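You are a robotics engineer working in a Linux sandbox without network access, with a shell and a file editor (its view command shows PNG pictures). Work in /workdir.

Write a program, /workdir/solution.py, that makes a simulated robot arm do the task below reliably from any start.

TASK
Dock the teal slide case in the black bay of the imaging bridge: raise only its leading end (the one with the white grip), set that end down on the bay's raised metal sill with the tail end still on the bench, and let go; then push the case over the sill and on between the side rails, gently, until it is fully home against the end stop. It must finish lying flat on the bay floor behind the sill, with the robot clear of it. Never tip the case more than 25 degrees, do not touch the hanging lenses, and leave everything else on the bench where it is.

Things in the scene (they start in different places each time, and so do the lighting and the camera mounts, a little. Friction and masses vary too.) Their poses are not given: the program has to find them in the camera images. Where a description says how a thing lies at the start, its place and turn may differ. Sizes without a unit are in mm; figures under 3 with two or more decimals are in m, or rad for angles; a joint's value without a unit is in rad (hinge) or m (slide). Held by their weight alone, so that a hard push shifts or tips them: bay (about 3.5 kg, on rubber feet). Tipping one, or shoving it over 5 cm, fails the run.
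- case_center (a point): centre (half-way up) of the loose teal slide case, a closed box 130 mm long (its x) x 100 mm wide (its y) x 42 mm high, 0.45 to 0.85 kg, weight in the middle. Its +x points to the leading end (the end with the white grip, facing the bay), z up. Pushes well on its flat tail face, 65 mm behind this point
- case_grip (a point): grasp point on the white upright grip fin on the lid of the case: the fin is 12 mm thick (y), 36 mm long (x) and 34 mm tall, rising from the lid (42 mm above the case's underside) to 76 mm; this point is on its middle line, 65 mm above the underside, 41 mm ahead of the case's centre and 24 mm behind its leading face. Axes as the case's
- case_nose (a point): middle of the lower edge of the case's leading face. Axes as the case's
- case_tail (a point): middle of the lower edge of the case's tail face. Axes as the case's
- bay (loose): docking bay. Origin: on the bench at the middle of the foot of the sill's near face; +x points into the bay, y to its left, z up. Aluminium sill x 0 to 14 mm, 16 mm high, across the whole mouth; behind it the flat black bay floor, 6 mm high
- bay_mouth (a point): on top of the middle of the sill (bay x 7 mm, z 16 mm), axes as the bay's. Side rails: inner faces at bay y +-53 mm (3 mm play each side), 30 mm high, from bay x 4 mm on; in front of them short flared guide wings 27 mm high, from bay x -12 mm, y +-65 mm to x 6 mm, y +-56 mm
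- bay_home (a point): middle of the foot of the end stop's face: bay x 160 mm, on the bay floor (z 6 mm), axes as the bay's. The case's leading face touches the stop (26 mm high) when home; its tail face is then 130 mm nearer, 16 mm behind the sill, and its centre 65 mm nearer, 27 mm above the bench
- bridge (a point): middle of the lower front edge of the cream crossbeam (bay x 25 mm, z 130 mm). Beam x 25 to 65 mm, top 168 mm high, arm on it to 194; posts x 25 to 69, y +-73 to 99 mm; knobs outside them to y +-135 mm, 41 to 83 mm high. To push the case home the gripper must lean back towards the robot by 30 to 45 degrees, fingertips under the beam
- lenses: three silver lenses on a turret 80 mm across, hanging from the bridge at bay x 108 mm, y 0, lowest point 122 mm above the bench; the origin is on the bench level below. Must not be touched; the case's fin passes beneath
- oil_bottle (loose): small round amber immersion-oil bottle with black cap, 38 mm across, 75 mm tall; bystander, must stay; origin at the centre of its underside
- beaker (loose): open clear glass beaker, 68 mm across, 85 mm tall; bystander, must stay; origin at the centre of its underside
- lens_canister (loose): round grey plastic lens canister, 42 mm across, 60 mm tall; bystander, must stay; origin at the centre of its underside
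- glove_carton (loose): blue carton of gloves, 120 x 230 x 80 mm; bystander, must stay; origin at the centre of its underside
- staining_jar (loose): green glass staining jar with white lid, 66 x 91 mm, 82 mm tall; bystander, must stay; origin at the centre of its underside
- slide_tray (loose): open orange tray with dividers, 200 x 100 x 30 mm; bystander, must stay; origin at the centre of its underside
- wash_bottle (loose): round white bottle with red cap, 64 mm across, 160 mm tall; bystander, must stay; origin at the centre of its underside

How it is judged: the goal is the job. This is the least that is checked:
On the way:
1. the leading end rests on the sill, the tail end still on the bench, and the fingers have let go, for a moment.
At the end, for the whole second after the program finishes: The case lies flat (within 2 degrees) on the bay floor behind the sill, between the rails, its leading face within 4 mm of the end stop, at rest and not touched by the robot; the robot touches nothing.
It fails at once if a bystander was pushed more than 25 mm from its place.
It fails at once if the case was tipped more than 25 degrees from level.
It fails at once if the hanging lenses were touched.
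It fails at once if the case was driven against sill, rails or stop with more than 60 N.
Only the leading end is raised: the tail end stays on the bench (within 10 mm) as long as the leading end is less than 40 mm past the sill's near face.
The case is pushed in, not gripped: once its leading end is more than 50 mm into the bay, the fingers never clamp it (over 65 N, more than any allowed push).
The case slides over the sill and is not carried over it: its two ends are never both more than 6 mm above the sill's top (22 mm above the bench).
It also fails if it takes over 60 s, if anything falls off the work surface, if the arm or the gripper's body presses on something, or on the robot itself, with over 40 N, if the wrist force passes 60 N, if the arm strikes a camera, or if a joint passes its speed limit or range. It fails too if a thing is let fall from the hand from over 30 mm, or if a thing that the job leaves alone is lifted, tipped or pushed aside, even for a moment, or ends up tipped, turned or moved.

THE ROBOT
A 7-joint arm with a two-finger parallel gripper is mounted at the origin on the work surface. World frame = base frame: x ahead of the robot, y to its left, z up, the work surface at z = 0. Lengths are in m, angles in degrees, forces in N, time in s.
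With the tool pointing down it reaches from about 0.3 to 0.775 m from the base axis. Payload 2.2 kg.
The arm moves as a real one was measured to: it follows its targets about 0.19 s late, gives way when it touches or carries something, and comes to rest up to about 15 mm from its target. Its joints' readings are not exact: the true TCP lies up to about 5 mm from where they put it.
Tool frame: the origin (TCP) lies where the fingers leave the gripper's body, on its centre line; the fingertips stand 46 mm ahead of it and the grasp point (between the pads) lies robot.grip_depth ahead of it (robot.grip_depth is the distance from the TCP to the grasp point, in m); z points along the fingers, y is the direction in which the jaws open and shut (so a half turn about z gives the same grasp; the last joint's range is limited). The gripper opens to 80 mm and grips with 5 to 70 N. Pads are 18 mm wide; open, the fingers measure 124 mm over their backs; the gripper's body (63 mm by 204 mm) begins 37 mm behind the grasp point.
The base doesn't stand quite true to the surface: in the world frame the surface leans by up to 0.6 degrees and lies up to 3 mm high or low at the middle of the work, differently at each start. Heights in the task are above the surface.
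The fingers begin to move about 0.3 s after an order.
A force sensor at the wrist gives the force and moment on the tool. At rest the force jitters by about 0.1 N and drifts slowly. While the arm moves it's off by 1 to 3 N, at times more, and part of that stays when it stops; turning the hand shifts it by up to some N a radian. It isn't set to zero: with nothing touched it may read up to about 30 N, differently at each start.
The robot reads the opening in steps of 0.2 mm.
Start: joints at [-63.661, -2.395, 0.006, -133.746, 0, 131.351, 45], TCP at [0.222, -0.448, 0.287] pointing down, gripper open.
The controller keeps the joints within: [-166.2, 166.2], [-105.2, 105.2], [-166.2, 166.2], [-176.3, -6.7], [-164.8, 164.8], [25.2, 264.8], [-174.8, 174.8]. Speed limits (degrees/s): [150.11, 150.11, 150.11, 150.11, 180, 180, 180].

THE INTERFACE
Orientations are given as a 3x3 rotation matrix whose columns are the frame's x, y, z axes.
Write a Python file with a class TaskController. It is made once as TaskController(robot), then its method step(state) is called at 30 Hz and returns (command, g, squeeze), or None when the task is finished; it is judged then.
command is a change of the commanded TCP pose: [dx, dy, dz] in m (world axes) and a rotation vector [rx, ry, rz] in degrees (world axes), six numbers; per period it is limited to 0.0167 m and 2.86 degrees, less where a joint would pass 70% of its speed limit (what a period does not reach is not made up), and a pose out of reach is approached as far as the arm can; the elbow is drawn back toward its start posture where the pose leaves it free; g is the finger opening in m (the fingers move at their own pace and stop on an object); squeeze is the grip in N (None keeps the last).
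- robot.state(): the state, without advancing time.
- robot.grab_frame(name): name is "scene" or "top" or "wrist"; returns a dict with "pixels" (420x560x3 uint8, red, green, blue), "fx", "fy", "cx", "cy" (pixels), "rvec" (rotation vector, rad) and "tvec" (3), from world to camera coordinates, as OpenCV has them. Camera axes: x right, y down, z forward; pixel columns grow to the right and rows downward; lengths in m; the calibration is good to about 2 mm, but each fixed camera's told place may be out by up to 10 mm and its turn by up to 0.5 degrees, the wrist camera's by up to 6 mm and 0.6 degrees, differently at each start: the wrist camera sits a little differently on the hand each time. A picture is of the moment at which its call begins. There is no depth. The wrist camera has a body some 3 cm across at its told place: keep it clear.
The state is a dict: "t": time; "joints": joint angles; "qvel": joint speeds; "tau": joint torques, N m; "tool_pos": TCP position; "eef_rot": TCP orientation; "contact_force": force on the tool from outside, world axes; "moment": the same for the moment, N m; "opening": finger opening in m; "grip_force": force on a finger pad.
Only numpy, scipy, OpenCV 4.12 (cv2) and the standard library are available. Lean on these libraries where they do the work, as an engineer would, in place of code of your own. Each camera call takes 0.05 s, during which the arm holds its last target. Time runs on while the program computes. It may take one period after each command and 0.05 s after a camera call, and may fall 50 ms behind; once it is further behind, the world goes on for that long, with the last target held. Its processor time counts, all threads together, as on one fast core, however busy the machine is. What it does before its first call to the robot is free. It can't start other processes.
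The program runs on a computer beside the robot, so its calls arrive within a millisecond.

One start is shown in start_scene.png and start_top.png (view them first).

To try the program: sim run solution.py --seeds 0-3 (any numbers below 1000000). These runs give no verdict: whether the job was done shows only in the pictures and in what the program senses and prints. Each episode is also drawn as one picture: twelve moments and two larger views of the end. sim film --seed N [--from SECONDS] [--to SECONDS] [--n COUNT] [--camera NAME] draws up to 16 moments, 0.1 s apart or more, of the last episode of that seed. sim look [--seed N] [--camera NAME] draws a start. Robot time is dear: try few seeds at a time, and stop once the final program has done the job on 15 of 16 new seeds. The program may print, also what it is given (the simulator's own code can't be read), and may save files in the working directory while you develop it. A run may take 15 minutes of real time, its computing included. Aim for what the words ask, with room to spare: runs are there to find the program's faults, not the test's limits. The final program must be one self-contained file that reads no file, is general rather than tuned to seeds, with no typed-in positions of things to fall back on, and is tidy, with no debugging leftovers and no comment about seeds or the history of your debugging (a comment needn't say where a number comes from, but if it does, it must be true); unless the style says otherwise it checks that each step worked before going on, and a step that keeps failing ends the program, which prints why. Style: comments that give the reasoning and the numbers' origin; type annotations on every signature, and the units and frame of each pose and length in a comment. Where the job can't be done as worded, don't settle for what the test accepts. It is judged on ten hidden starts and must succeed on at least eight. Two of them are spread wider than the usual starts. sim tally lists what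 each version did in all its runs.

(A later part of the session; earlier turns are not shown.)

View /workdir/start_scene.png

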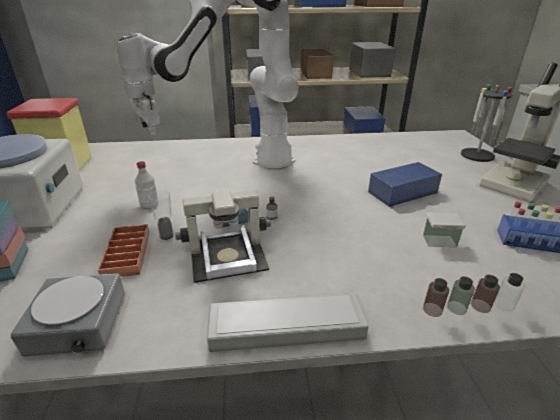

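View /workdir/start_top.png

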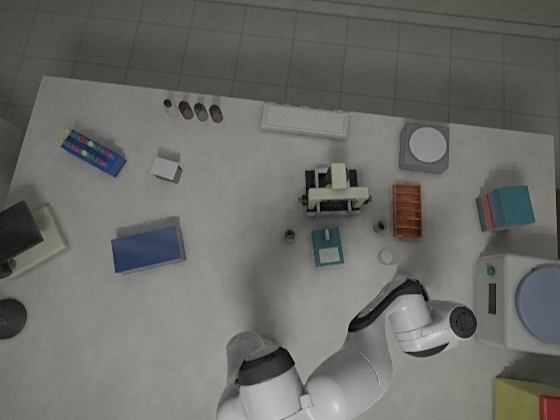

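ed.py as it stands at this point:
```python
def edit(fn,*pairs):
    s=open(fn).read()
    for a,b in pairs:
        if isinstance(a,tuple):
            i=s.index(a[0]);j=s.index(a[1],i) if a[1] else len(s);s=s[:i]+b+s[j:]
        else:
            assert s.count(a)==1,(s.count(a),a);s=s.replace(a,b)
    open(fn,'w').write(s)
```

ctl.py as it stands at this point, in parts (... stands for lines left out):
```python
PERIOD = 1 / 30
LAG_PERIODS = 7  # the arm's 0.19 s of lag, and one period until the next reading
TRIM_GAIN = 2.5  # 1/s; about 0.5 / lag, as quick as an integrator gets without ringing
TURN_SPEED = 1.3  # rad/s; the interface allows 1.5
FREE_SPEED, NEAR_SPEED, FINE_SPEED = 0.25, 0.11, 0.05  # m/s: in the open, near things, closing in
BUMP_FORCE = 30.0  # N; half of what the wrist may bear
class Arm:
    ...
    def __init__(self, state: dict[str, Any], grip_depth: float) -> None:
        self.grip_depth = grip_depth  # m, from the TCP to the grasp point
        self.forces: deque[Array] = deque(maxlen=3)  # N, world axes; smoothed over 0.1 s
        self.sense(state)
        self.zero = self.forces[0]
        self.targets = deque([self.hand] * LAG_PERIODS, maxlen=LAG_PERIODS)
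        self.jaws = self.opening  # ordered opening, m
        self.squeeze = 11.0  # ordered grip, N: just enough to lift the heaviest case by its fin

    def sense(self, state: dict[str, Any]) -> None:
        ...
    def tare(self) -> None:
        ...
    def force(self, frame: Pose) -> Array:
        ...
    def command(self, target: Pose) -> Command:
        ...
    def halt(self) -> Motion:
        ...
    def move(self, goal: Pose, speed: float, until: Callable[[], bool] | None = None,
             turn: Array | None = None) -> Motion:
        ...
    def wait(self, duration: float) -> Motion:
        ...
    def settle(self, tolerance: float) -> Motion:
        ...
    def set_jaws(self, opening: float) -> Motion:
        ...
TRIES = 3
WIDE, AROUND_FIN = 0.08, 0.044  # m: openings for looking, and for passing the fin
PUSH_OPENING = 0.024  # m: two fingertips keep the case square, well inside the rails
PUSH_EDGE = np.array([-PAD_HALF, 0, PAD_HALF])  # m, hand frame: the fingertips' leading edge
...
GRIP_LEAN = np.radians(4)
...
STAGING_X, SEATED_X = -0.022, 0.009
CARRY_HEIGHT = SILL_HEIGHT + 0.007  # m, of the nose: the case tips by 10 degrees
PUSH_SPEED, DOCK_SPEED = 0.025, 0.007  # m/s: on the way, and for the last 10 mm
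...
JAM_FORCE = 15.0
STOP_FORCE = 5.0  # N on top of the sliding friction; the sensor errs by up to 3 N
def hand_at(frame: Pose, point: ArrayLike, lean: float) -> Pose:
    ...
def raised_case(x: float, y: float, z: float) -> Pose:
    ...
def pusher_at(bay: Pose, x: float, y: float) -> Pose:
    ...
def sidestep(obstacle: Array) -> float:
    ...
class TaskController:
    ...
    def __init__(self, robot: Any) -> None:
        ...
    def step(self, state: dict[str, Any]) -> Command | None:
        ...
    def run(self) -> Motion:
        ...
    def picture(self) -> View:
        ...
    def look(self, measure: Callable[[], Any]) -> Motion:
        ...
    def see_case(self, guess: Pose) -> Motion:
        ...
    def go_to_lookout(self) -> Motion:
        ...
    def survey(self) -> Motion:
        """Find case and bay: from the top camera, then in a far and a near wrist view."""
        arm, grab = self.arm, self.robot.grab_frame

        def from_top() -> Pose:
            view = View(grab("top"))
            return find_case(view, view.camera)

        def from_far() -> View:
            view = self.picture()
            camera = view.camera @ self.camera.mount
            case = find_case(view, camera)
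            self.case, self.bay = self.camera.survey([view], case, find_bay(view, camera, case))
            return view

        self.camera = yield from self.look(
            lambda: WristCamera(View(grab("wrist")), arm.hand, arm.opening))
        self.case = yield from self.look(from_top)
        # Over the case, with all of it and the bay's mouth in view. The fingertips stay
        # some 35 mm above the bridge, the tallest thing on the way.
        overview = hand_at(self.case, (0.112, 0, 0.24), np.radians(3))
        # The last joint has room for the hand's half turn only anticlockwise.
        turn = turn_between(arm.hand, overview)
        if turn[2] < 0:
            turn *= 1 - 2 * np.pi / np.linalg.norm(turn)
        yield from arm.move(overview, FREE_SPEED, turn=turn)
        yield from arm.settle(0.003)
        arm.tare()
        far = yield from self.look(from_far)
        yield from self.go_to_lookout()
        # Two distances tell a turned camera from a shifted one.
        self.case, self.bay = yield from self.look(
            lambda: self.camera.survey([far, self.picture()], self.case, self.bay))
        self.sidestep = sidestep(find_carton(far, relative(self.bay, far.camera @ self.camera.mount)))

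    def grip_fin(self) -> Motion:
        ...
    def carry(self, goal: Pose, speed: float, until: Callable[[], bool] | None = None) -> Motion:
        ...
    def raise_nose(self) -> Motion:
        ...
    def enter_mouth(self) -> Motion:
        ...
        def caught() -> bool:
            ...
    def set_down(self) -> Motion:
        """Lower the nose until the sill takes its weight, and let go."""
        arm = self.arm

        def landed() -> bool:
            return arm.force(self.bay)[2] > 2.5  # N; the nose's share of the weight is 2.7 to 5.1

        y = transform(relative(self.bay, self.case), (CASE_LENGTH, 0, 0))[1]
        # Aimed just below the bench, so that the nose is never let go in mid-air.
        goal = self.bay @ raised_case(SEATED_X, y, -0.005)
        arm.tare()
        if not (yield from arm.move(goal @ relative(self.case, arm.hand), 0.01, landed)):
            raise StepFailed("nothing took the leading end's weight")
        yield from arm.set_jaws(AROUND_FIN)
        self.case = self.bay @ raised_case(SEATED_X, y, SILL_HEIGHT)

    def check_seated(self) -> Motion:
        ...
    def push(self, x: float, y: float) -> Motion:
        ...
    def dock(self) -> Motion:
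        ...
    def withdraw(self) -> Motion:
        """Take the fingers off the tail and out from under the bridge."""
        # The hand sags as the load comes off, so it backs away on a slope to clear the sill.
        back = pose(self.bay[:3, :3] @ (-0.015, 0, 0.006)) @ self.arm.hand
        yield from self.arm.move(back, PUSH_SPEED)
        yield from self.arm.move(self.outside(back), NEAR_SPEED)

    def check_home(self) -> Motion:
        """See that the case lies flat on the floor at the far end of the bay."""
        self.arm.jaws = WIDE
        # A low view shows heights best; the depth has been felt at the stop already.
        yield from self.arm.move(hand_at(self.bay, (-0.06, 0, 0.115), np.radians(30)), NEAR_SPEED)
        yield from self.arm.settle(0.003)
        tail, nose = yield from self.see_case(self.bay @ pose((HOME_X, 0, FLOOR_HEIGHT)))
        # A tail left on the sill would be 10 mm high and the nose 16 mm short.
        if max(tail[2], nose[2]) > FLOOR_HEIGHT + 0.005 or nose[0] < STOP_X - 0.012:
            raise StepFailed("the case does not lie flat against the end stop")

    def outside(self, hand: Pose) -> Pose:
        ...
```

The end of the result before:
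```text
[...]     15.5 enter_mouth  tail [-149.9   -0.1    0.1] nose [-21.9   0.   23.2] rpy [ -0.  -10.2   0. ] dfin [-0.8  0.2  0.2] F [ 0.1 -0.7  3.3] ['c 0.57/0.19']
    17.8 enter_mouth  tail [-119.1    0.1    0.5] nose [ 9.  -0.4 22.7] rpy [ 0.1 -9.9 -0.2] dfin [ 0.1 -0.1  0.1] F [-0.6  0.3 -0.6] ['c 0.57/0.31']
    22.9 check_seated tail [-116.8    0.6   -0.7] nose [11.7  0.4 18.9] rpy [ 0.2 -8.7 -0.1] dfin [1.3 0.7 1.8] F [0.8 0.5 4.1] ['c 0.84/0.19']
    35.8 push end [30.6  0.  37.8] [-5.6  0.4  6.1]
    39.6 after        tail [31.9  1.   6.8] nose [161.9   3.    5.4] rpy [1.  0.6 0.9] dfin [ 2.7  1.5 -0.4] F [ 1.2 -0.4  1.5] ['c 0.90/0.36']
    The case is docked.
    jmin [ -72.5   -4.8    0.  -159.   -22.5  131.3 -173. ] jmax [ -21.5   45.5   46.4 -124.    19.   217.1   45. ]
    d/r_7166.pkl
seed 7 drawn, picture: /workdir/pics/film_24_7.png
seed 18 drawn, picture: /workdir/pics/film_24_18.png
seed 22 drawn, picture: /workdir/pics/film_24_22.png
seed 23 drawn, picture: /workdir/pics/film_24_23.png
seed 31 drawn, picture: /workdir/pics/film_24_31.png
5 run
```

```bash
cd /workdir; cat > a9.py <<'E'
exec(open('vis.py').read());exec(open('dbg.py').read())
import sys
np.set_printoptions(precision=0)
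DH=[(0,.333,0),(0,0,-90),(0,.316,90),(.0825,0,90),(-.0825,.384,-90),(0,0,90),(.088,0,90)]
def fk(q):
    T=np.eye(4);o=[]
    for (a,d,al),x in zip(DH,np.radians(q)): T=T@pose((a,0,0),(np.radians(al),0,0))@pose((0,0,d),(0,0,x));o.append(T)
    return o
for fn in sys.argv[1:]:
    F,L,bay,mount,S=pickle.load(open(fn,'rb'))
    H=[(ph,relative(bay,h),st,relative(bay,t),f@bay[:3,:3]) for st,ph,h,t,f in L]
    if not any(h[0]=='push' for h in H): continue
    low=np.array([transform(h,(PAD_HALF,0,PAD_HALF)) for _,h,*_ in H])*1e3
    print(fn,'wristz %.0f'%(1e3*min(fk(h[2]['joints'])[5][2,3] for h in H[::5])),'camz %.0f'%min(1e3*transform(h[1],(.077,0,-.084))[2] for h in H),'tipz %.0f'%low[:,2].min(),'tip over sill %.0f'%(low[(low[:,0]>-2)&(low[:,0]<16),2].min()-16),
      'bodyx %.0f'%max(1e3*transform(h[1],(-.0315,s,-.0374))[0] for h in H if h[0]!='survey' for s in(-.102,.102)),'maxerr low',1e3*np.max([abs(h[1]-h[3])[:3,3] for h in H if h[0] in('dock','push') and h[1][2,3]<.07],0),
      'pushF',np.max([abs(h[4]) for h in H if h[0]=='push' and h[1][0,3]<.008],0),'setdownF %.1f'%max(h[4][2] for h in H if h[0]=='set_down'))
E
python3 a9.py d/r_*; sim film --seed 7 --from 27 --to 37 --n 12 --camera top;sim film --seed 22 --from 30 --to 36 --n 16 --camera wrist
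```

```text
d/r_12300.pkl wristz 137 camz 44 tipz 6 tip over sill 6 bodyx 16 maxerr low [7. 3. 7.] pushF [4. 1. 3.] setdownF 4.6
d/r_1593.pkl wristz 133 camz 47 tipz 10 tip over sill 7 bodyx 16 maxerr low [4. 2. 5.] pushF [3. 1. 1.] setdownF 3.1
d/r_24432.pkl wristz 241 camz 45 tipz 10 tip over sill 8 bodyx 17 maxerr low [5. 5. 8.] pushF [4. 1. 3.] setdownF 4.8
d/r_44056.pkl wristz 239 camz 46 tipz 10 tip over sill 8 bodyx 15 maxerr low [5. 5. 8.] pushF [3. 1. 2.] setdownF 4.9
d/r_45865.pkl wristz 134 camz 44 tipz 6 tip over sill 7 bodyx 16 maxerr low [7. 3. 5.] pushF [3. 1. 2.] setdownF 4.6
d/r_47137.pkl wristz 136 camz 47 tipz 9 tip over sill 7 bodyx 14 maxerr low [4. 2. 7.] pushF [3. 1. 2.] setdownF 4.5
d/r_49228.pkl wristz 134 camz 47 tipz 10 tip over sill 6 bodyx 15 maxerr low [5. 2. 5.] pushF [4. 1. 2.] setdownF 5.2
d/r_52885.pkl wristz 135 camz 47 tipz 10 tip over sill 6 bodyx 16 maxerr low [4. 2. 4.] pushF [2. 0. 1.] setdownF 3.7
d/r_57519.pkl wristz 136 camz 47 tipz 8 tip over sill 6 bodyx 15 maxerr low [4. 1. 7.] pushF [2. 1. 2.] setdownF 3.3
d/r_68297.pkl wristz 240 camz 46 tipz 10 tip over sill 8 bodyx 15 maxerr low [5. 5. 8.] pushF [3. 1. 2.] setdownF 3.5
d/r_7088.pkl wristz 133 camz 47 tipz 10 tip over sill 6 bodyx 16 maxerr low [4. 0. 4.] pushF [3. 1. 2.] setdownF 3.5
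d/r_7166.pkl wristz 136 camz 47 tipz 9 tip over sill 6 bodyx 17 maxerr low [4. 2. 7.] pushF [3. 1. 3.] setdownF 4.1
d/r_7667.pkl wristz 132 camz 46 tipz 10 tip over sill 5 bodyx 15 maxerr low [4. 1. 5.] pushF [2. 1. 2.] setdownF 3.5
picture: /workdir/pics/part_0_7.png
picture: /workdir/pics/part_1_22.png
```

```bash
cd /workdir; sim film --seed 7 --from 30.5 --to 35.5 --n 6 --camera scene
```

View /workdir/pics/part_1_22.png

View /workdir/pics/film_24_7.png

```text
picture: /workdir/pics/part_2_7.png
```

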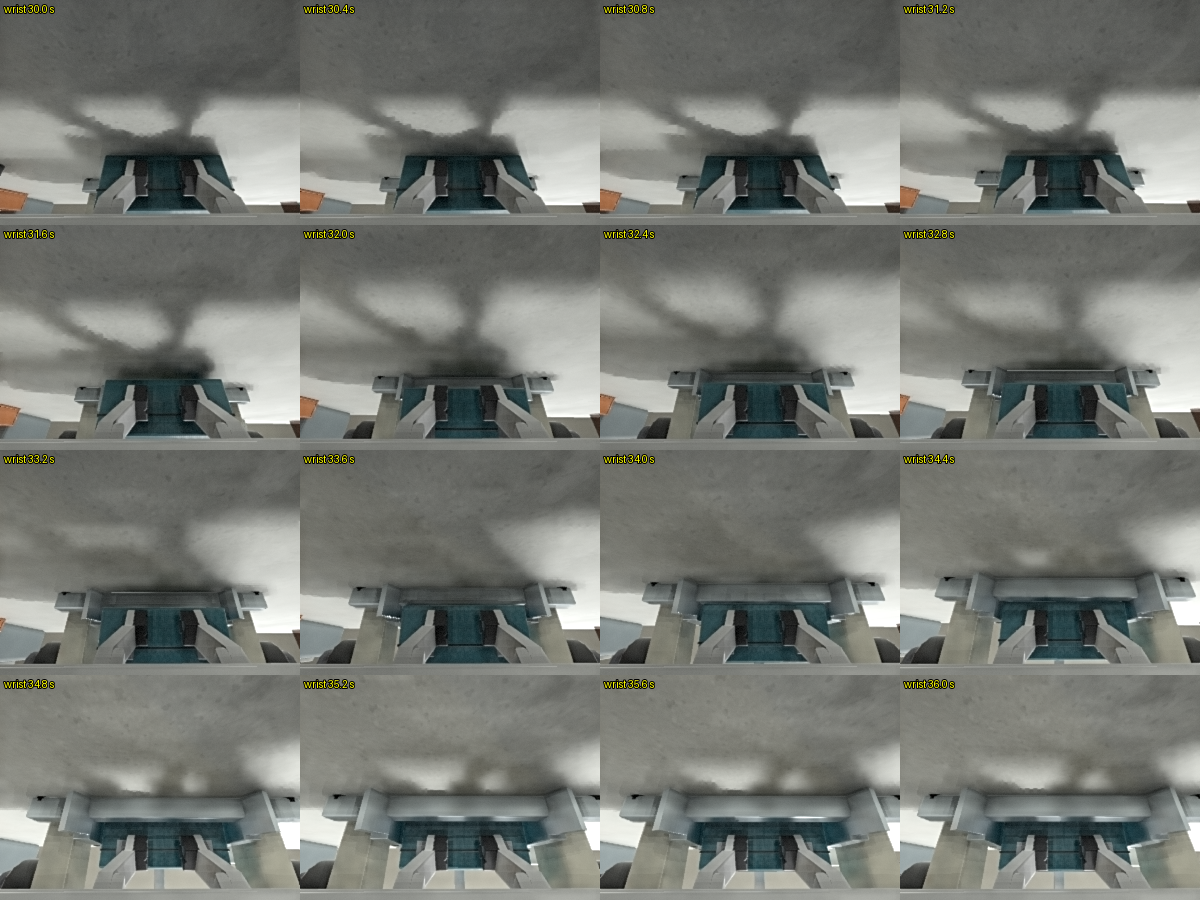

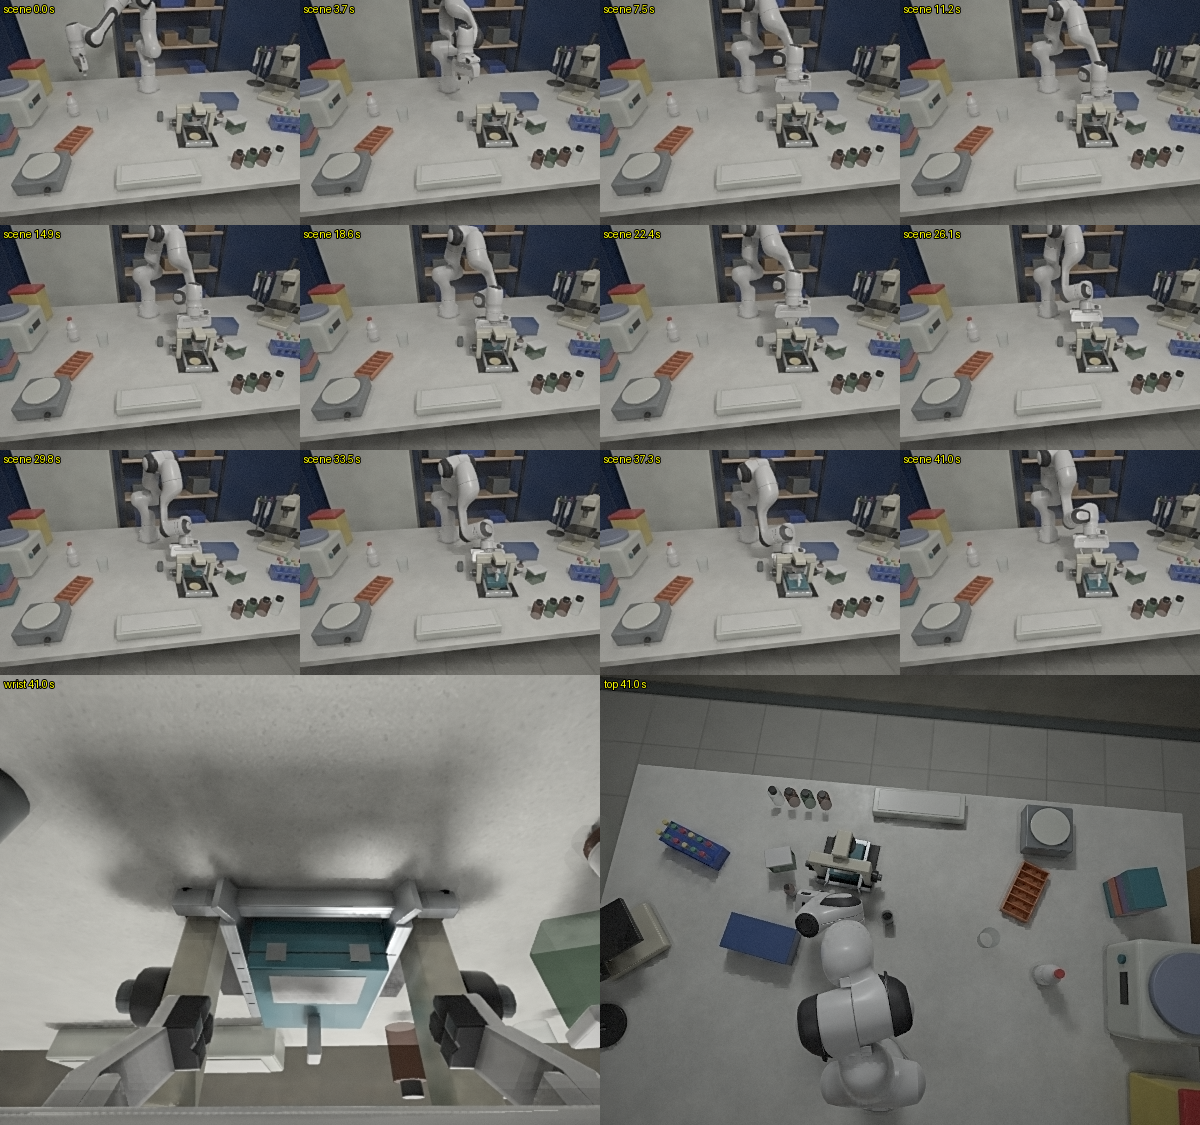

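```bash
cd /workdir; python3 - <<'E'
from ed import edit
edit('ctl.py',
("        if max(tail[2], nose[2]) > FLOOR_HEIGHT + 0.005 or nose[0] < STOP_X - 0.012:","        flat = tail[2] < FLOOR_HEIGHT + 0.006 and abs(nose[2] - tail[2]) < 0.006\n        if not flat or nose[0] < STOP_X - 0.012:"),
("        self.sidestep = sidestep(find_carton(far, relative(self.bay, far.camera @ self.camera.mount)))\n","        carton = find_carton(far, relative(self.bay, far.camera @ self.camera.mount))\n        self.sidestep = sidestep(carton)\n"),
("# N; the nose's share of the weight is 2.7 to 5.1","# N; the fin bears 2.7 to 8.3"),
("Lower the nose until the sill takes its weight","Lower the nose until it rests on the sill"),
("on the fin, yet","on the fin, yet") if 0 else ("just enough to lift","enough to lift"),
("# The hand sags","# The hand sags"),
)
E
cat vis.py ctl.py > solution.py; awk 'length>100' solution.py; cat solution.py
```

```bash
cd /workdir; sed -n 255,420p solution.py
```

```text
"""Dock the teal slide case in the bay of the imaging bridge.

Plan: find the case roughly from above; survey case and bay with the wrist
camera; raise the leading end by its fin, line it up and set it on the sill;
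let go; push the tail face until the end stop is felt; withdraw and look.

Conventions: lengths in m, angles in rad, forces in N, times in s, unless a
comment says otherwise. A pose is a 4x4 matrix from a thing's own frame to the
world (robot base) frame, unless a comment names another parent. Own frames:
  bay   as in the task: origin at the foot of the sill, x into the bay, z up
  case  origin at the middle of the tail's lower edge, x to the nose, z up
  hand  the tool's axes, with the origin at the grasp point between the pads
"""

from collections import deque
from collections.abc import Callable, Generator, Sequence
from dataclasses import dataclass
from itertools import combinations
from typing import Any

import cv2
import numpy as np
from numpy.typing import ArrayLike
from scipy.ndimage import map_coordinates
from scipy.optimize import least_squares
from scipy.spatial.transform import Rotation

Array = np.ndarray
Pose = np.ndarray
Command = tuple[Array, float, float]
Motion = Generator[Command, None, Any]  # yields one command per control period

# Sizes (m, each in its thing's own frame), from the task description unless noted.
CASE_LENGTH, CASE_WIDTH, CASE_HEIGHT = 0.130, 0.100, 0.042
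FIN_GRIP = (CASE_LENGTH - 0.024, 0.0, 0.065)
FIN_THICKNESS = 0.012
SILL_DEPTH, SILL_HEIGHT = 0.014, 0.016
FLOOR_HEIGHT = 0.006
RAIL_Y = 0.053
RAIL_TOP = FLOOR_HEIGHT + 0.030  # in the pictures, the rails' 30 mm count from the bay floor
STOP_X = 0.160
HOME_X = STOP_X - CASE_LENGTH  # bay x of the tail face when the case is home
DISC_X, DISC_RADIUS = 0.098, 0.030  # the yellow disc on the bay floor, measured in pictures
PAD_HALF = 0.0088  # pads are 18 mm wide and end 8.6 mm past the grasp point
REACH = (0.3, 0.775)  # from the base axis


class StepFailed(Exception):
    """A step did not work; the message says why."""


# ---------------------------------------------------------------- geometry

def pose(position: ArrayLike = (0, 0, 0), rotvec: ArrayLike = (0, 0, 0)) -> Pose:
    """Pose from a position (m) and a rotation vector (rad) in the parent frame."""
    result = np.eye(4)
    result[:3, :3] = cv2.Rodrigues(np.array(rotvec, float))[0]
    result[:3, 3] = position
    return result


def transform(frame: Pose, points: ArrayLike) -> Array:
    """Points (..., 3; m) given in a frame, expressed in that frame's parent."""
    return np.asarray(points) @ frame[:3, :3].T + frame[:3, 3]


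def relative(parent: Pose, child: Pose) -> Pose:
    """The child's pose in the parent's frame."""
    return np.linalg.solve(parent, child)


def turn_between(start: Pose, end: Pose) -> Array:
    """Shortest rotation vector (rad, world axes) from one orientation to another."""
    return Rotation.from_matrix(end[:3, :3] @ start[:3, :3].T).as_rotvec()


def heading(frame: Pose) -> float:
    """Direction (rad) of a frame's x axis about its parent's z axis."""
    return float(np.arctan2(frame[1, 0], frame[0, 0]))


# -------------------------------------------------------------- perception

class View:
    """One picture, and the world pose of the camera as the robot tells it."""

    def __init__(self, frame: dict[str, Any]) -> None:
        self.camera = np.linalg.inv(pose(np.ravel(frame["tvec"]), frame["rvec"]))
        self.focal = np.array([frame["fx"], frame["fy"]])  # px
        self.centre = np.array([frame["cx"], frame["cy"]])  # px
        pixels = cv2.GaussianBlur(np.asarray(frame["pixels"], np.float32), (0, 0), 0.7)
        # The brightest third of every view is mostly grey bench: it gives the white balance.
        coarse = pixels[::8, ::8].reshape(-1, 3)
        white = np.median(coarse[coarse.sum(1) >= np.percentile(coarse.sum(1), 67)], axis=0)
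        red, green, blue = cv2.split(pixels * (white.mean() / white))
        cyan = (green + blue) / 2
        # The channels are ratios, so the lighting's strength drops out. The 15
        # grey levels and the floor of 0.03 keep noise and tints from passing for teal.
        self.teal = np.maximum((cyan - red - abs(green - blue) / 2) / (cyan + 15), 0.03)
        self.yellow = (red - blue) / white.mean()
        self.blue = (blue - green - abs(green - red) / 2) / (blue + 15)
        self.dark = -np.minimum(green / np.median(green), 0.8)  # highlights are cut off
        self.hidden = np.zeros(red.shape, np.uint8)  # 1 where no edge can be trusted

    def project(self, points: Array, camera: Pose) -> Array:
        """Pixels (column, row) of points (m) given in the camera pose's parent frame."""
        local = transform(np.linalg.inv(camera), points)
        return local[..., :2] / np.maximum(local[..., 2:], 1e-3) * self.focal + self.centre

    def on_plane(self, pixels: Array, camera: Pose, height: float) -> Array:
        """World points (m) where the pixels' rays meet the plane z = height."""
        rays = np.c_[(pixels - self.centre) / self.focal, np.ones(len(pixels))] @ camera[:3, :3].T
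        return camera[:3, 3] + rays * (height - camera[2, 3]) / rays[:, 2:]

    def hide_fingers(self, camera: Pose, opening: float) -> None:
        """Mask both fingers; camera is in the hand frame, opening in m."""
        # A finger's profile as (thickness, z) in m, with about 2 mm added all round.
        profile = ((-0.002, 0.011), (0.015, 0.011), (0.025, -0.04), (-0.002, -0.04))
        for side in (-1, 1):
            box = np.array([(x, side * (opening / 2 + thickness), z)
                            for x in (-0.012, 0.012) for thickness, z in profile])
            outline = cv2.convexHull(self.project(box, camera).astype(np.int32))
            cv2.fillConvexPoly(self.hidden, outline, 1)


def sample(image: Array, pixels: Array, outside: float = np.nan) -> Array:
    """Bilinear image values at pixels (..., 2)."""
    return map_coordinates(image, [pixels[..., 1], pixels[..., 0]], float, order=1, cval=outside)


@dataclass
class Edges:
    """Points on a thing's edges (m, own frame), with two unit directions for each."""

    points: Array
    along: Array
    outward: Array  # the side on which the image channel falls


def edges(segments: Sequence[tuple[ArrayLike, ArrayLike, ArrayLike]], spacing: float) -> Edges:
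    """Sample (start, end, outward) segments about every `spacing` m."""
    rows = []
    for start, end, outward in np.array(segments, float):
        length = np.linalg.norm(end - start)
        for point in np.linspace(start, end, round(length / spacing) + 1):
            rows.append((point, (end - start) / length, outward / np.linalg.norm(outward)))
    return Edges(*np.swapaxes(rows, 0, 1))


def bay_edges(spacing: float = 0.004) -> Edges:
    """The rim of the bay's dark inside: the top inner edges of the sill and the rails.

    The end stop is of no use: it mirrors the bright disc on the bay floor.
    """
    y = RAIL_Y - 0.01  # the corners, where the metal mirrors itself, are left out
    segments = [((SILL_DEPTH, -y, SILL_HEIGHT), (SILL_DEPTH, y, SILL_HEIGHT), (-1, 0, 0))]
    for side in (-1, 1):
        y = side * (RAIL_Y - 0.0011)  # measured: in pictures the bright metal looks that much wider
        segments.append(((SILL_DEPTH + 0.01, y, RAIL_TOP), (STOP_X - 0.02, y, RAIL_TOP),
                         (0, side, 0)))
    return edges(segments, spacing)


def disc_edges(count: int) -> Edges:
    """The outline of the yellow disc on the bay floor (bay frame)."""
    angle = np.linspace(0, 2 * np.pi, count, endpoint=False)
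    outward = np.c_[np.cos(angle), np.sin(angle), np.zeros(count)]
    return Edges((DISC_X, 0, FLOOR_HEIGHT) + DISC_RADIUS * outward,
                 np.cross((0, 0, 1), outward), outward)


def case_edges(eye: Array, lid_only: bool = False) -> Edges:
    """The case's outline from `eye` (m, case frame): where a seen face meets an unseen one."""
    half = np.array([CASE_LENGTH, CASE_WIDTH, CASE_HEIGHT]) / 2
    centre = half * (1, 0, 1)
    segments = []
    for a, b in combinations(np.vstack([np.eye(3), -np.eye(3)]), 2):
        seen_a, seen_b = (n @ (eye - centre - n * half) > 0 for n in (a, b))
        if a @ b == 0 and seen_a != seen_b and (a[2] + b[2] > 0 or not lid_only):
            middle = centre + (a + b) * (half - 0.0003)  # the edges are slightly rounded
            reach = np.cross(a, b) * (half - 0.005)  # short of the corners
            segments.append((middle - reach, middle + reach, a + b))
    return edges(segments, 0.004)


def pad_edges(opening: float) -> Edges:
    """The straight parts of the black pads' outline, as the wrist camera sees them."""
    h = PAD_HALF
    segments = []
    for side in (-1, 1):
        face, near, far = side * (opening / 2 + np.array([0, 0.0015, 0.0055]))
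        segments += [((h, near, h), (h, far, h), (1, 0, 1)),
                     ((-h, near, -h), (-h, far, -h), (-1, 0, -1)),
                     ((-h, face, 0.001 - h), (-h, face, 0.005 - h), (0, -side, 0))]
    return edges(segments, 0.0004)


@dataclass
class Sighting:
    """Edges to be found in one channel of one view."""

    name: str
    view: View
    channel: Array
    model: Edges
    camera: Callable[[Array], Pose]  # fit parameters -> camera pose in the model's frame

    def pixels(self, params: Array, shift: ArrayLike = 0.0) -> Array:
        """Where the model's points, moved by `shift` (m, own frame), should appear."""
        return self.view.project(self.model.points + shift, self.camera(params))

    def match(self, params: Array, radius: float) -> tuple[Array, Array, Array]:
        """Search `radius` px across each edge: found pixels, image normals, validity."""
        expected = self.pixels(params)
        normal = (self.pixels(params, 1e-4 * self.model.along) - expected)[:, ::-1] * (1, -1)
        outward = self.pixels(params, 1e-4 * self.model.outward) - expected
        length = np.linalg.norm(normal, axis=1)
        normal *= (np.sign(np.sum(normal * outward, 1)) / length)[:, None]
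        offsets = np.arange(-radius, radius + 0.01, 0.2)
        line = expected[:, None] + offsets[:, None] * normal[:, None]
        fall = (sample(self.channel, line - normal[:, None])
                - sample(self.channel, line + normal[:, None]))
        best = np.nan_to_num(fall).argmax(1)
        index = np.arange(len(best))
        found = line[index, best]
        valid = ((fall[index, best] > 0.05)  # above the image noise in every channel
                 & (best > 0) & (best < len(offsets) - 1)
                 & (length > 0.4 * np.median(length))  # not an edge seen nearly end-on
                 & (sample(self.view.hidden, found) + sample(self.view.hidden, expected) == 0))
        return found, normal, valid


def fit(sightings: Sequence[Sighting], spread: ArrayLike, radii: Sequence[float]) -> Array:
    """Parameters that lay the models on the image edges.

    They start at zero and are held there softly, each by its expected `spread`.
    Matching and solving alternate while the search radius (px) shrinks.
    """
    spread = np.asarray(spread, float)

    def misfits(params: Array) -> list[Array]:
        return [np.sum((s.pixels(params) - found) * normal, 1)[valid]
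                for s, (found, normal, valid) in zip(sightings, matches)]

    def residuals(scaled: Array) -> Array:
        return np.r_[weights * np.concatenate(misfits(scaled * spread)), scaled]

    solution = np.zeros(len(spread))
    for radius in radii:
        matches = [s.match(solution * spread, radius) for s in sightings]
        # Some matches are wrong: Cauchy weights, narrowed in turn, let them fade.
        for scale in (radius, radius / 3, radius / 4):
            weights = 1 / np.hypot(1, np.concatenate(misfits(solution * spread)) / scale)
            solution = least_squares(residuals, solution, method="lm", ftol=1e-2).x
    for sighting, misfit in zip(sightings, misfits(solution * spread)):
        # Fingers, fin and the picture's border may hide much of an outline,
        # but a wrong pose matches only by chance.
        share = np.sum(abs(misfit) < 1.5) / len(sighting.model.points)
        DBG(sighting, solution * spread, misfit, share)  #DBG
        if share < 0.35:
            raise StepFailed(f"only {share:.0%} of the {sighting.name}'s outline was found")
    return solution * spread


def contrast(view: View, channel: Array, model: Edges, camera: Pose, shifts: Array,
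             reach: float) -> Array:
    """Mean fall of the channel from `reach` (m) inside the edges to as far outside.

    One value for each shift of the model; shifts (m) and camera are in its frame.
    """
    inner, outer = (
        sample(channel, view.project(shifts[:, None] + model.points + d * model.outward, camera))
        for d in (-reach, reach))
    # Clipped, so that many fair edges count for more than a few strong ones.
    return np.clip(np.nan_to_num(inner - outer), -0.25, 0.25).mean(1)


def find_case(view: View, camera: Pose) -> Pose:
    """Rough pose of the case: the teal patch within reach that has the lid's size."""
    contours = []
    for level in (0.06, 0.09, 0.13, 0.18, 0.25):  # glare can wash out over half the colour
        mask = (view.teal > level).astype(np.uint8)
        contours += cv2.findContours(mask, cv2.RETR_EXTERNAL, cv2.CHAIN_APPROX_SIMPLE)[0]
    best, least = None, 0.04  # m: sum of the errors in length and width
    for contour in contours:
        outline = view.on_plane(contour[:, 0], camera, CASE_HEIGHT)[:, :2]
        corners = cv2.boxPoints(cv2.minAreaRect(outline.astype(np.float32)))
        short, long = sorted(np.diff(corners[:3], axis=0), key=np.linalg.norm)
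        error = abs(np.linalg.norm(long) - CASE_LENGTH) + abs(np.linalg.norm(short) - CASE_WIDTH)
        centre = corners.mean(0)
        if error < least and REACH[0] < np.linalg.norm(centre) < REACH[1]:
            # The bay opens towards the robot, so the nose is the far end.
            ahead = long * np.sign(long @ centre)
            best, least = pose((*centre, 0), (0, 0, np.arctan2(ahead[1], ahead[0]))), error
    if best is None:
        raise StepFailed("no teal patch of the case's size is in view")
    return best @ pose((-CASE_LENGTH / 2, 0, 0))


def find_bay(view: View, camera: Pose, case: Pose) -> Pose:
    """Rough pose of the bay: where, ahead of the case, its disc and rim have most contrast.

    The rim alone is not enough: against the light, the sill's foot looks like it.
    """
    # Candidate origins (m, case frame); the grid is finer than a rail is wide.
    origins = np.mgrid[CASE_LENGTH:CASE_LENGTH + 0.15:0.004, -0.1:0.1:0.004, 0:1].reshape(3, -1).T
    parts = ((view.yellow, disc_edges(12)), (view.dark, bay_edges(0.02)))
    best, most = case, -np.inf
    for yaw in np.radians(np.arange(-45, 46, 3)):
        turned = pose(rotvec=(0, 0, yaw))
        eye, shifts = relative(case @ turned, camera), origins @ turned[:3, :3]
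< truncated lines 312-525 >
... tilt, this keeps the gripper's body over 20 mm short of the crossbeam.
# Much more would straighten the wrist, and near that singularity the arm tracks badly.
GRIP_LEAN = np.radians(4)
# Bay x (m) of the nose: 10 mm short of the guide wings, and well on the 14 mm sill.
STAGING_X, SEATED_X = -0.022, 0.009
CARRY_HEIGHT = SILL_HEIGHT + 0.007  # m, of the nose: the case tips by 10 degrees
PUSH_SPEED, DOCK_SPEED = 0.025, 0.007  # m/s: on the way, and for the last 10 mm
# N: more than it takes to slide the heaviest case (8.3 N of weight) up the sill,
# less than half the weight of the bay on its rubber feet.
JAM_FORCE = 15.0
STOP_FORCE = 5.0  # N on top of the sliding friction; the sensor errs by up to 3 N


def hand_at(frame: Pose, point: ArrayLike, lean: float) -> Pose:
    """Hand pose at `point` (m, in frame), facing along its x, leaning back by `lean` (rad).

    The camera rides on the tool's +x side, which is turned towards the robot:
    on the far side it would strike the crossbeam.
    """
    return frame @ pose(point, (0, np.pi - lean, 0))


def raised_case(x: float, y: float, z: float) -> Pose:
    """Pose of the case, in a frame on the bench, with its nose at (x, y, z) (m) and tail down."""
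    pitch = np.arcsin(z / CASE_LENGTH)
    return pose((x, y, z), (0, -pitch, 0)) @ pose((-CASE_LENGTH, 0, 0))


def pusher_at(bay: Pose, x: float, y: float) -> Pose:
    """Hand pose with the fingertips' leading edge on a tail face at bay (x, y) (m)."""
    # The case see-saws over the sill when its tail is near x = -60 mm. The pads'
    # friction would hold the tail down and stand the case up, so the fingertips,
    # which start half-way up the face, rise by the sill's height around there.
    # The nose is over 50 mm in by then. The rise also takes them over the sill.
    z = CASE_HEIGHT / 2 + np.interp(x, (-0.074, -0.05), (0, SILL_HEIGHT))
    # A small lean at first keeps the camera some 30 mm off the bench; a large
    # one at the end keeps the gripper's body short of the bridge's posts.
    lean = np.radians(np.interp(x, (-0.074, 0), (34, 42)))
    return hand_at(bay, (x, y, z), lean) @ pose(-PUSH_EDGE)


def sidestep(obstacle: Array) -> float:
    """How far off centre (m, bay y) to push, to spare an obstacle's points (m, bay frame).

    The gripper's body, 102 mm to each side, sweeps low over the 250 mm before the sill.
    It should pass at 20 mm, but beyond 14 mm both fingers would push on one side.
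    """
    x, y, _ = obstacle.T
    beside = y[(x > -0.25) & (x < 0) & (abs(y) > CASE_WIDTH / 2)]
    if not beside.size:
        return 0.0
    nearest = beside[abs(beside).argmin()]
    return float(-np.sign(nearest) * np.clip(0.102 + 0.02 - abs(nearest), 0, 0.014))


class TaskController:
    """Runs the job as one generator, a command for each call of step."""

    def __init__(self, robot: Any) -> None:
        self.robot = robot
        self.arm = Arm(robot.state(), robot.grip_depth)
        self.camera: WristCamera
        self.case: Pose  # as last seen or placed
        self.bay: Pose
        self.sidestep = 0.0  # m, bay y: from the tail's middle to where it is pushed
        self.job = self.run()

    def step(self, state: dict[str, Any]) -> Command | None:
        """The next command, or None when the job is done or given up."""
        self.arm.sense(state)
        try:
            return next(self.job, None)
        except StepFailed as failure:
            print(f"Stopped: {failure}.")
            return None

    def run(self) -> Motion:
        """The whole job; each step raises StepFailed if it cannot be made to work."""
        yield from self.survey()
        yield from self.grip_fin()
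        yield from self.raise_nose()
        yield from self.enter_mouth()
        yield from self.set_down()
        yield from self.check_seated()
        yield from self.dock()
        yield from self.withdraw()
        yield from self.check_home()
        print("The case is docked.")

    def picture(self) -> View:
        """A new wrist view."""
        return self.camera.picture(self.robot.grab_frame("wrist"), self.arm.opening)

    def look(self, measure: Callable[[], Any]) -> Motion:
        """Result of a camera measurement, which is repeated if it fails."""
        for _ in range(TRIES - 1):
            try:
                return measure()
            except StepFailed:
                yield from self.arm.wait(0.2)
        return measure()

    def see_case(self, guess: Pose) -> Motion:
        """Update the case's pose; gives its tail and nose points (m, bay frame)."""
        self.case = yield from self.look(lambda: self.camera.track_case(self.picture(), guess))
        return transform(relative(self.bay, self.case), [(0, 0, 0), (CASE_LENGTH, 0, 0)])

    def go_to_lookout(self) -> Motion:
        """Go to where the whole bay shows under the crossbeam, between the open fingers."""
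        yield from self.arm.move(hand_at(self.bay, (-0.075, 0, 0.155), np.radians(10)), NEAR_SPEED)
        yield from self.arm.settle(0.003)

    def survey(self) -> Motion:
        """Find case and bay: from the top camera, then in a far and a near wrist view."""
        arm, grab = self.arm, self.robot.grab_frame

        def from_top() -> Pose:
            view = View(grab("top"))
            return find_case(view, view.camera)

        def from_far() -> View:
            view = self.picture()
            camera = view.camera @ self.camera.mount
            case = find_case(view, camera)
            self.case, self.bay = self.camera.survey([view], case, find_bay(view, camera, case))
            return view

        self.camera = yield from self.look(
            lambda: WristCamera(View(grab("wrist")), arm.hand, arm.opening))
        self.case = yield from self.look(from_top)
        # Over the case, with all of it and the bay's mouth in view. The fingertips stay
        # some 35 mm above the bridge, the tallest thing on the way.
        overview = hand_at(self.case, (0.112, 0, 0.24), np.radians(3))
        # The last joint has room for the hand's half turn only anticlockwise.
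        turn = turn_between(arm.hand, overview)
        if turn[2] < 0:
            turn *= 1 - 2 * np.pi / np.linalg.norm(turn)
        yield from arm.move(overview, FREE_SPEED, turn=turn)
        yield from arm.settle(0.003)
        arm.tare()
        far = yield from self.look(from_far)
        yield from self.go_to_lookout()
        # Two distances tell a turned camera from a shifted one.
        self.case, self.bay = yield from self.look(
            lambda: self.camera.survey([far, self.picture()], self.case, self.bay))
        carton = find_carton(far, relative(self.bay, far.camera @ self.camera.mount))
        self.sidestep = sidestep(carton)

    def grip_fin(self) -> Motion:
        """Come down on the fin and close; the opening shows whether it is held."""
        arm = self.arm
        for _ in range(TRIES):
            arm.jaws = AROUND_FIN
            grip = hand_at(self.case, FIN_GRIP, GRIP_LEAN)
            # 40 mm back along the fingers, their tips are 20 mm above the fin.
            yield from arm.move(grip @ pose((0, 0, -0.04)), NEAR_SPEED)
            yield from arm.move(grip, FINE_SPEED)
            yield from arm.settle(0.0015)
            # Beside the pads, the case is seen free of calibration error. It has not
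            # been touched yet, so any apparent shift is an error that the bay shares.
            surveyed = self.case
            yield from self.see_case(surveyed)
            error = transform(self.case, FIN_GRIP) - transform(surveyed, FIN_GRIP)
            self.bay = pose(error) @ self.bay
            yield from arm.set_jaws(0)
            held = abs(arm.opening - FIN_THICKNESS) < 0.003
            if not held:
                yield from arm.set_jaws(AROUND_FIN)
            yield from self.see_case(self.case)
            if held:
                return
        raise StepFailed("the fingers did not close on the fin")

    def carry(self, goal: Pose, speed: float, until: Callable[[], bool] | None = None) -> Motion:
        """Move the held case to a pose and look: gives tail and nose (m, bay frame)."""
        arm = self.arm
        in_hand = relative(arm.hand, self.case)
        arm.tare()
        yield from arm.move(goal @ np.linalg.inv(in_hand), speed, until)
        yield from arm.settle(0.0015)
        return (yield from self.see_case(arm.hand @ in_hand))

    def raise_nose(self) -> Motion:
        """Swing the leading end up about the tail's lower edge."""
        goal = self.case @ raised_case(CASE_LENGTH, 0, CARRY_HEIGHT)
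        for _ in range(TRIES):
            tail, nose = yield from self.carry(goal, 0.025)
            if nose[2] > SILL_HEIGHT + 0.002 and tail[2] < 0.005:
                # The fin should be a hinge, so that the tail stays down when the hand strays
                # upwards. The pads resist twisting with 10 N mm per N of grip (measured) and
                # the weight has a 33 mm lever: a grip of 1.5 times the load gives way easily.
                self.arm.squeeze = float(np.clip(-1.5 * self.arm.force(self.bay)[2], 8, 11))
                return
        raise StepFailed("the leading end did not rise above the sill with the tail down")

    def enter_mouth(self) -> Motion:
        """Line the case up, its tail sliding on the bench, and bring the nose over the sill."""

        def caught() -> bool:
            return self.arm.force(self.bay)[0] < -9  # N; dragging the tail takes under half that

        # If a corner catches on a rail, try again one play's width (m) to either side.
        for y in (0, 0.003, -0.003):
            staging = self.bay @ raised_case(STAGING_X, y, CARRY_HEIGHT)
            for _ in range(TRIES):
                tail, nose = yield from self.carry(staging, 0.035)
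                if abs(nose[1] - y) < 0.0015 and abs(tail[1] - y) < 0.003:
                    break
            else:
                raise StepFailed("the case could not be lined up with the bay")
            _, nose = yield from self.carry(
                self.bay @ raised_case(SEATED_X, y, CARRY_HEIGHT), 0.025, caught)
            if nose[0] > SEATED_X - 0.003:  # past the rails' ends at x = 4 mm
                return
        raise StepFailed("the case keeps catching at the bay's mouth")

    def set_down(self) -> Motion:
        """Lower the nose until it rests on the sill, and let go."""
        arm = self.arm

        def landed() -> bool:
            return arm.force(self.bay)[2] > 2.5  # N; the fin bears 2.7 to 8.3

        y = transform(relative(self.bay, self.case), (CASE_LENGTH, 0, 0))[1]
        # Aimed just below the bench, so that the nose is never let go in mid-air.
        goal = self.bay @ raised_case(SEATED_X, y, -0.005)
        arm.tare()
        if not (yield from arm.move(goal @ relative(self.case, arm.hand), 0.01, landed)):
            raise StepFailed("nothing took the leading end's weight")
        yield from arm.set_jaws(AROUND_FIN)
        self.case = self.bay @ raised_case(SEATED_X, y, SILL_HEIGHT)

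    def check_seated(self) -> Motion:
        """Draw back and see that the case lies by itself with its nose on the sill."""
        yield from self.go_to_lookout()
        tail, nose = yield from self.see_case(self.case)
        if nose[0] < 0 or abs(nose[2] - tail[2] - SILL_HEIGHT) > 0.008:
            raise StepFailed("the leading end did not stay on the sill")

    def push(self, x: float, y: float) -> Motion:
        """Push the tail on from bay (x, y) (m); True if the end stop was felt."""
        arm = self.arm
        # The second leg is tared while the case slides, so only the stop's force counts.
        for end, speed, limit in ((HOME_X - 0.01, PUSH_SPEED, JAM_FORCE),
                                  (HOME_X + 0.012, DOCK_SPEED, STOP_FORCE)):
            arm.tare()
            while x < end:
                ahead, side, _ = arm.force(self.bay)
                if ahead < -limit:
                    yield from arm.halt()
                    tips = transform(relative(self.bay, arm.hand), PUSH_EDGE)
                    return tips[0] > HOME_X - 0.005  # the hand's place is known to 5 mm
                x += PERIOD * speed
                # Steer the tail to the centre line (at 1/s), but give way to the rails:
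                # 2 mm/s for each N of side force beyond 2 N, which may be sensor error.
                y += PERIOD * (0.002 * (side - np.clip(side, -2, 2)) + self.sidestep - y)
                yield arm.command(pusher_at(self.bay, x, y))
        return False

    def dock(self) -> Motion:
        """Get behind the case and push it home; if it sticks, ease off and push again."""
        arm = self.arm
        arm.jaws = PUSH_OPENING
        x, y, _ = relative(self.bay, self.case)[:3, 3]
        x -= 0.018  # m; the tilted tail face's top overhangs its foot by 6 mm
        y += self.sidestep
        # Leaning back takes the wrist past its singularity, where the elbow has to swing.
        yield from arm.move(self.outside(pusher_at(self.bay, x, y)), 0.7 * NEAR_SPEED)
        yield from arm.settle(0.004)
        for _ in range(TRIES):
            yield from arm.move(pusher_at(self.bay, x, y), FINE_SPEED)
            yield from arm.settle(0.003)
            if (yield from self.push(x, y)):
                return
            x, y, _ = transform(relative(self.bay, arm.hand), PUSH_EDGE) - (0.01, 0, 0)
        yield from self.withdraw()
        raise StepFailed("the case could not be pushed as far as the end stop")

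    def withdraw(self) -> Motion:
        """Take the fingers off the tail and out from under the bridge."""
        # The hand sags as the load comes off, so it backs away on a slope to clear the sill.
        back = pose(self.bay[:3, :3] @ (-0.015, 0, 0.006)) @ self.arm.hand
        yield from self.arm.move(back, PUSH_SPEED)
        yield from self.arm.move(self.outside(back), NEAR_SPEED)

    def check_home(self) -> Motion:
        """See that the case lies flat on the floor at the far end of the bay."""
        self.arm.jaws = WIDE
        # A low view shows heights best; the depth has been felt at the stop already.
        yield from self.arm.move(hand_at(self.bay, (-0.06, 0, 0.115), np.radians(30)), NEAR_SPEED)
        yield from self.arm.settle(0.003)
        tail, nose = yield from self.see_case(self.bay @ pose((HOME_X, 0, FLOOR_HEIGHT)))
        # A tail left on the sill would be 10 mm high and the nose 16 mm short.
        flat = tail[2] < FLOOR_HEIGHT + 0.006 and abs(nose[2] - tail[2]) < 0.006
        if not flat or nose[0] < STOP_X - 0.012:
            raise StepFailed("the case does not lie flat against the end stop")

    def outside(self, hand: Pose) -> Pose:
        """The hand pose drawn back clear of the bridge and up above case and carton."""
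        local = relative(self.bay, hand)
        local[:3, 3] = min(local[0, 3] - 0.005, -0.05), local[1, 3], 0.085  # m, bay frame
        return self.bay @ local
```

```text
    for sighting, misfit in zip(sightings, misfits(solution * spread)):
        # Fingers, fin and the picture's border may hide much of an outline,
        # but a wrong pose matches only by chance.
        share = np.sum(abs(misfit) < 1.5) / len(sighting.model.points)
        DBG(sighting, solution * spread, misfit, share)  #DBG
        if share < 0.35:
            raise StepFailed(f"only {share:.0%} of the {sighting.name}'s outline was found")
    return solution * spread


def contrast(view: View, channel: Array, model: Edges, camera: Pose, shifts: Array,
             reach: float) -> Array:
    """Mean fall of the channel from `reach` (m) inside the edges to as far outside.

    One value for each shift of the model; shifts (m) and camera are in its frame.
    """
    inner, outer = (
        sample(channel, view.project(shifts[:, None] + model.points + d * model.outward, camera))
        for d in (-reach, reach))
    # Clipped, so that many fair edges count for more than a few strong ones.
    return np.clip(np.nan_to_num(inner - outer), -0.25, 0.25).mean(1)


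def find_case(view: View, camera: Pose) -> Pose:
    """Rough pose of the case: the teal patch within reach that has the lid's size."""
    contours = []
    for level in (0.06, 0.09, 0.13, 0.18, 0.25):  # glare can wash out over half the colour
        mask = (view.teal > level).astype(np.uint8)
        contours += cv2.findContours(mask, cv2.RETR_EXTERNAL, cv2.CHAIN_APPROX_SIMPLE)[0]
    best, least = None, 0.04  # m: sum of the errors in length and width
    for contour in contours:
        outline = view.on_plane(contour[:, 0], camera, CASE_HEIGHT)[:, :2]
        corners = cv2.boxPoints(cv2.minAreaRect(outline.astype(np.float32)))
        short, long = sorted(np.diff(corners[:3], axis=0), key=np.linalg.norm)
        error = abs(np.linalg.norm(long) - CASE_LENGTH) + abs(np.linalg.norm(short) - CASE_WIDTH)
        centre = corners.mean(0)
        if error < least and REACH[0] < np.linalg.norm(centre) < REACH[1]:
            # The bay opens towards the robot, so the nose is the far end.
            ahead = long * np.sign(long @ centre)
            best, least = pose((*centre, 0), (0, 0, np.arctan2(ahead[1], ahead[0]))), error
    if best is None:
        raise StepFailed("no teal patch of the case's size is in view")
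    return best @ pose((-CASE_LENGTH / 2, 0, 0))


def find_bay(view: View, camera: Pose, case: Pose) -> Pose:
    """Rough pose of the bay: where, ahead of the case, its disc and rim have most contrast.

    The rim alone is not enough: against the light, the sill's foot looks like it.
    """
    # Candidate origins (m, case frame); the grid is finer than a rail is wide.
    origins = np.mgrid[CASE_LENGTH:CASE_LENGTH + 0.15:0.004, -0.1:0.1:0.004, 0:1].reshape(3, -1).T
    parts = ((view.yellow, disc_edges(12)), (view.dark, bay_edges(0.02)))
    best, most = case, -np.inf
    for yaw in np.radians(np.arange(-45, 46, 3)):
        turned = pose(rotvec=(0, 0, yaw))
        eye, shifts = relative(case @ turned, camera), origins @ turned[:3, :3]
        score = sum(contrast(view, channel, model, eye, shifts, 0.004) for channel, model in parts)
        if score.max() > most:
            best, most = case @ pose(origins[score.argmax()]) @ turned, score.max()
    return best


def find_carton(view: View, camera: Pose) -> Array:
    """Bench points (m, in the camera pose's parent frame) covered by the blue carton, if any."""
    mask = cv2.morphologyEx((view.blue > 0.07).astype(np.uint8), cv2.MORPH_OPEN, np.ones((7, 7)))
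    return view.on_plane(np.argwhere(mask > view.hidden)[:, ::-1], camera, 0)


class WristCamera:
    """Measures poses in wrist pictures, correcting the camera's told place on the hand.

    That place may be 6 mm out, twice the play between the rails. The pads are
    always in view and their place on the hand is known, so they pin it down.
    """

    # Expected errors: shift (m) and turn (rad) half of the 6 mm and 0.6 degrees allowed,
    # then the image centre (twice) and the focal length, as shares of the focal length.
    MOUNT_SPREAD = [0.003] * 3 + [0.005] * 3 + [0.015, 0.015, 0.005]

    def __init__(self, view: View, hand: Pose, opening: float) -> None:
        """Calibrate from a view of the open pads in front of the light bench."""
        self.pad_view = view
        self.pad_model = pad_edges(opening)
        self.told = relative(hand, view.camera)  # told camera pose in the hand frame
        self.mount = np.eye(4)  # from true to told camera coordinates
        # The pads are small, so first try every shift (m, hand frame) on a grid.
        shifts = np.mgrid[(slice(-0.008, 0.0081, 0.001),) * 3].reshape(3, -1).T
        score = contrast(view, view.dark, self.pad_model, self.told, shifts, 0.0007)
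        self.mount = relative(self.told, pose(-shifts[score.argmax()]) @ self.told)
        self.mount = self._mounted(fit([self._pads()], self.MOUNT_SPREAD, (6, 3)))

    def _mounted(self, params: Array) -> Pose:
        lens = np.eye(4)
        lens[:3, 2] += params[6:9]  # errors in the intrinsics shear and stretch the z axis
        return self.mount @ pose(params[:3], params[3:6]) @ lens

    def _pads(self) -> Sighting:
        def camera(params: Array) -> Pose:
            return self.told @ self._mounted(params)

        return Sighting("gripper", self.pad_view, self.pad_view.dark, self.pad_model, camera)

    def picture(self, frame: dict[str, Any], opening: float) -> View:
        """A wrist view with the fingers, `opening` m apart, masked."""
        view = View(frame)
        view.hide_fingers(self.told @ self.mount, opening)
        return view

    def survey(self, views: Sequence[View], case: Pose, bay: Pose) -> tuple[Pose, Pose]:
        """Refine the poses of case and bay, which stand on one plane, and the mount."""
        case_in_bay = relative(bay, case)

        def bay_at(params: Array) -> Pose:
            return bay @ pose(params[9:12], params[12:15])

        def case_at(params: Array) -> Pose:
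            return bay_at(params) @ case_in_bay @ pose((*params[15:17], 0), (0, 0, params[17]))

        def seen_from(view: View, thing: Callable[[Array], Pose]) -> Callable[[Array], Pose]:
            def camera(params: Array) -> Pose:
                return relative(thing(params), view.camera @ self._mounted(params))

            return camera

        sightings = [self._pads()]
        for view in views:
            outline = case_edges(relative(case, view.camera @ self.mount)[:3, 3])
            sightings += [Sighting("case", view, view.teal, outline, seen_from(view, case_at)),
                          Sighting("bay", view, view.dark, bay_edges(), seen_from(view, bay_at))]
        # Places (m) and headings (rad) are all but free; the bench leans under 0.6 degrees.
        spread = self.MOUNT_SPREAD + [0.01, 0.01, 0.005, 0.005, 0.005, 0.1] + [0.01, 0.01, 0.1]
        params = fit(sightings, spread, (8, 4, 3))
        self.mount = self._mounted(params)
        return case_at(params), bay_at(params)

    def track_case(self, view: View, guess: Pose) -> Pose:
        """Full pose of the case, from a guess good to some mm and a few degrees."""
        camera = relative(guess, view.camera @ self.mount)
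        centre = pose((CASE_LENGTH / 2, 0, CASE_HEIGHT / 2))

        def moved(params: Array) -> Pose:
            return centre @ pose(params[:3], params[3:]) @ np.linalg.inv(centre)

        def camera_at(params: Array) -> Pose:
            return relative(moved(params), camera)

        # Near the bay, the lower edges are hidden by the sill or mirrored in the rails.
        outline = case_edges(camera[:3, 3], lid_only=True)
        sighting = Sighting("case", view, view.teal, outline, camera_at)
        return guess @ moved(fit([sighting], [0.005] * 3 + [0.02, 0.05, 0.05], (18, 10, 4, 3)))


# ------------------------------------------------------------------ motion

PERIOD = 1 / 30
LAG_PERIODS = 7  # the arm's 0.19 s of lag, and one period until the next reading
TRIM_GAIN = 2.5  # 1/s; about 0.5 / lag, as quick as an integrator gets without ringing
TURN_SPEED = 1.3  # rad/s; the interface allows 1.5
FREE_SPEED, NEAR_SPEED, FINE_SPEED = 0.25, 0.11, 0.05  # m/s: in the open, near things, closing in
BUMP_FORCE = 30.0  # N; half of what the wrist may bear


class Arm:
    """Moves the hand along paths and watches the wrist force.
```

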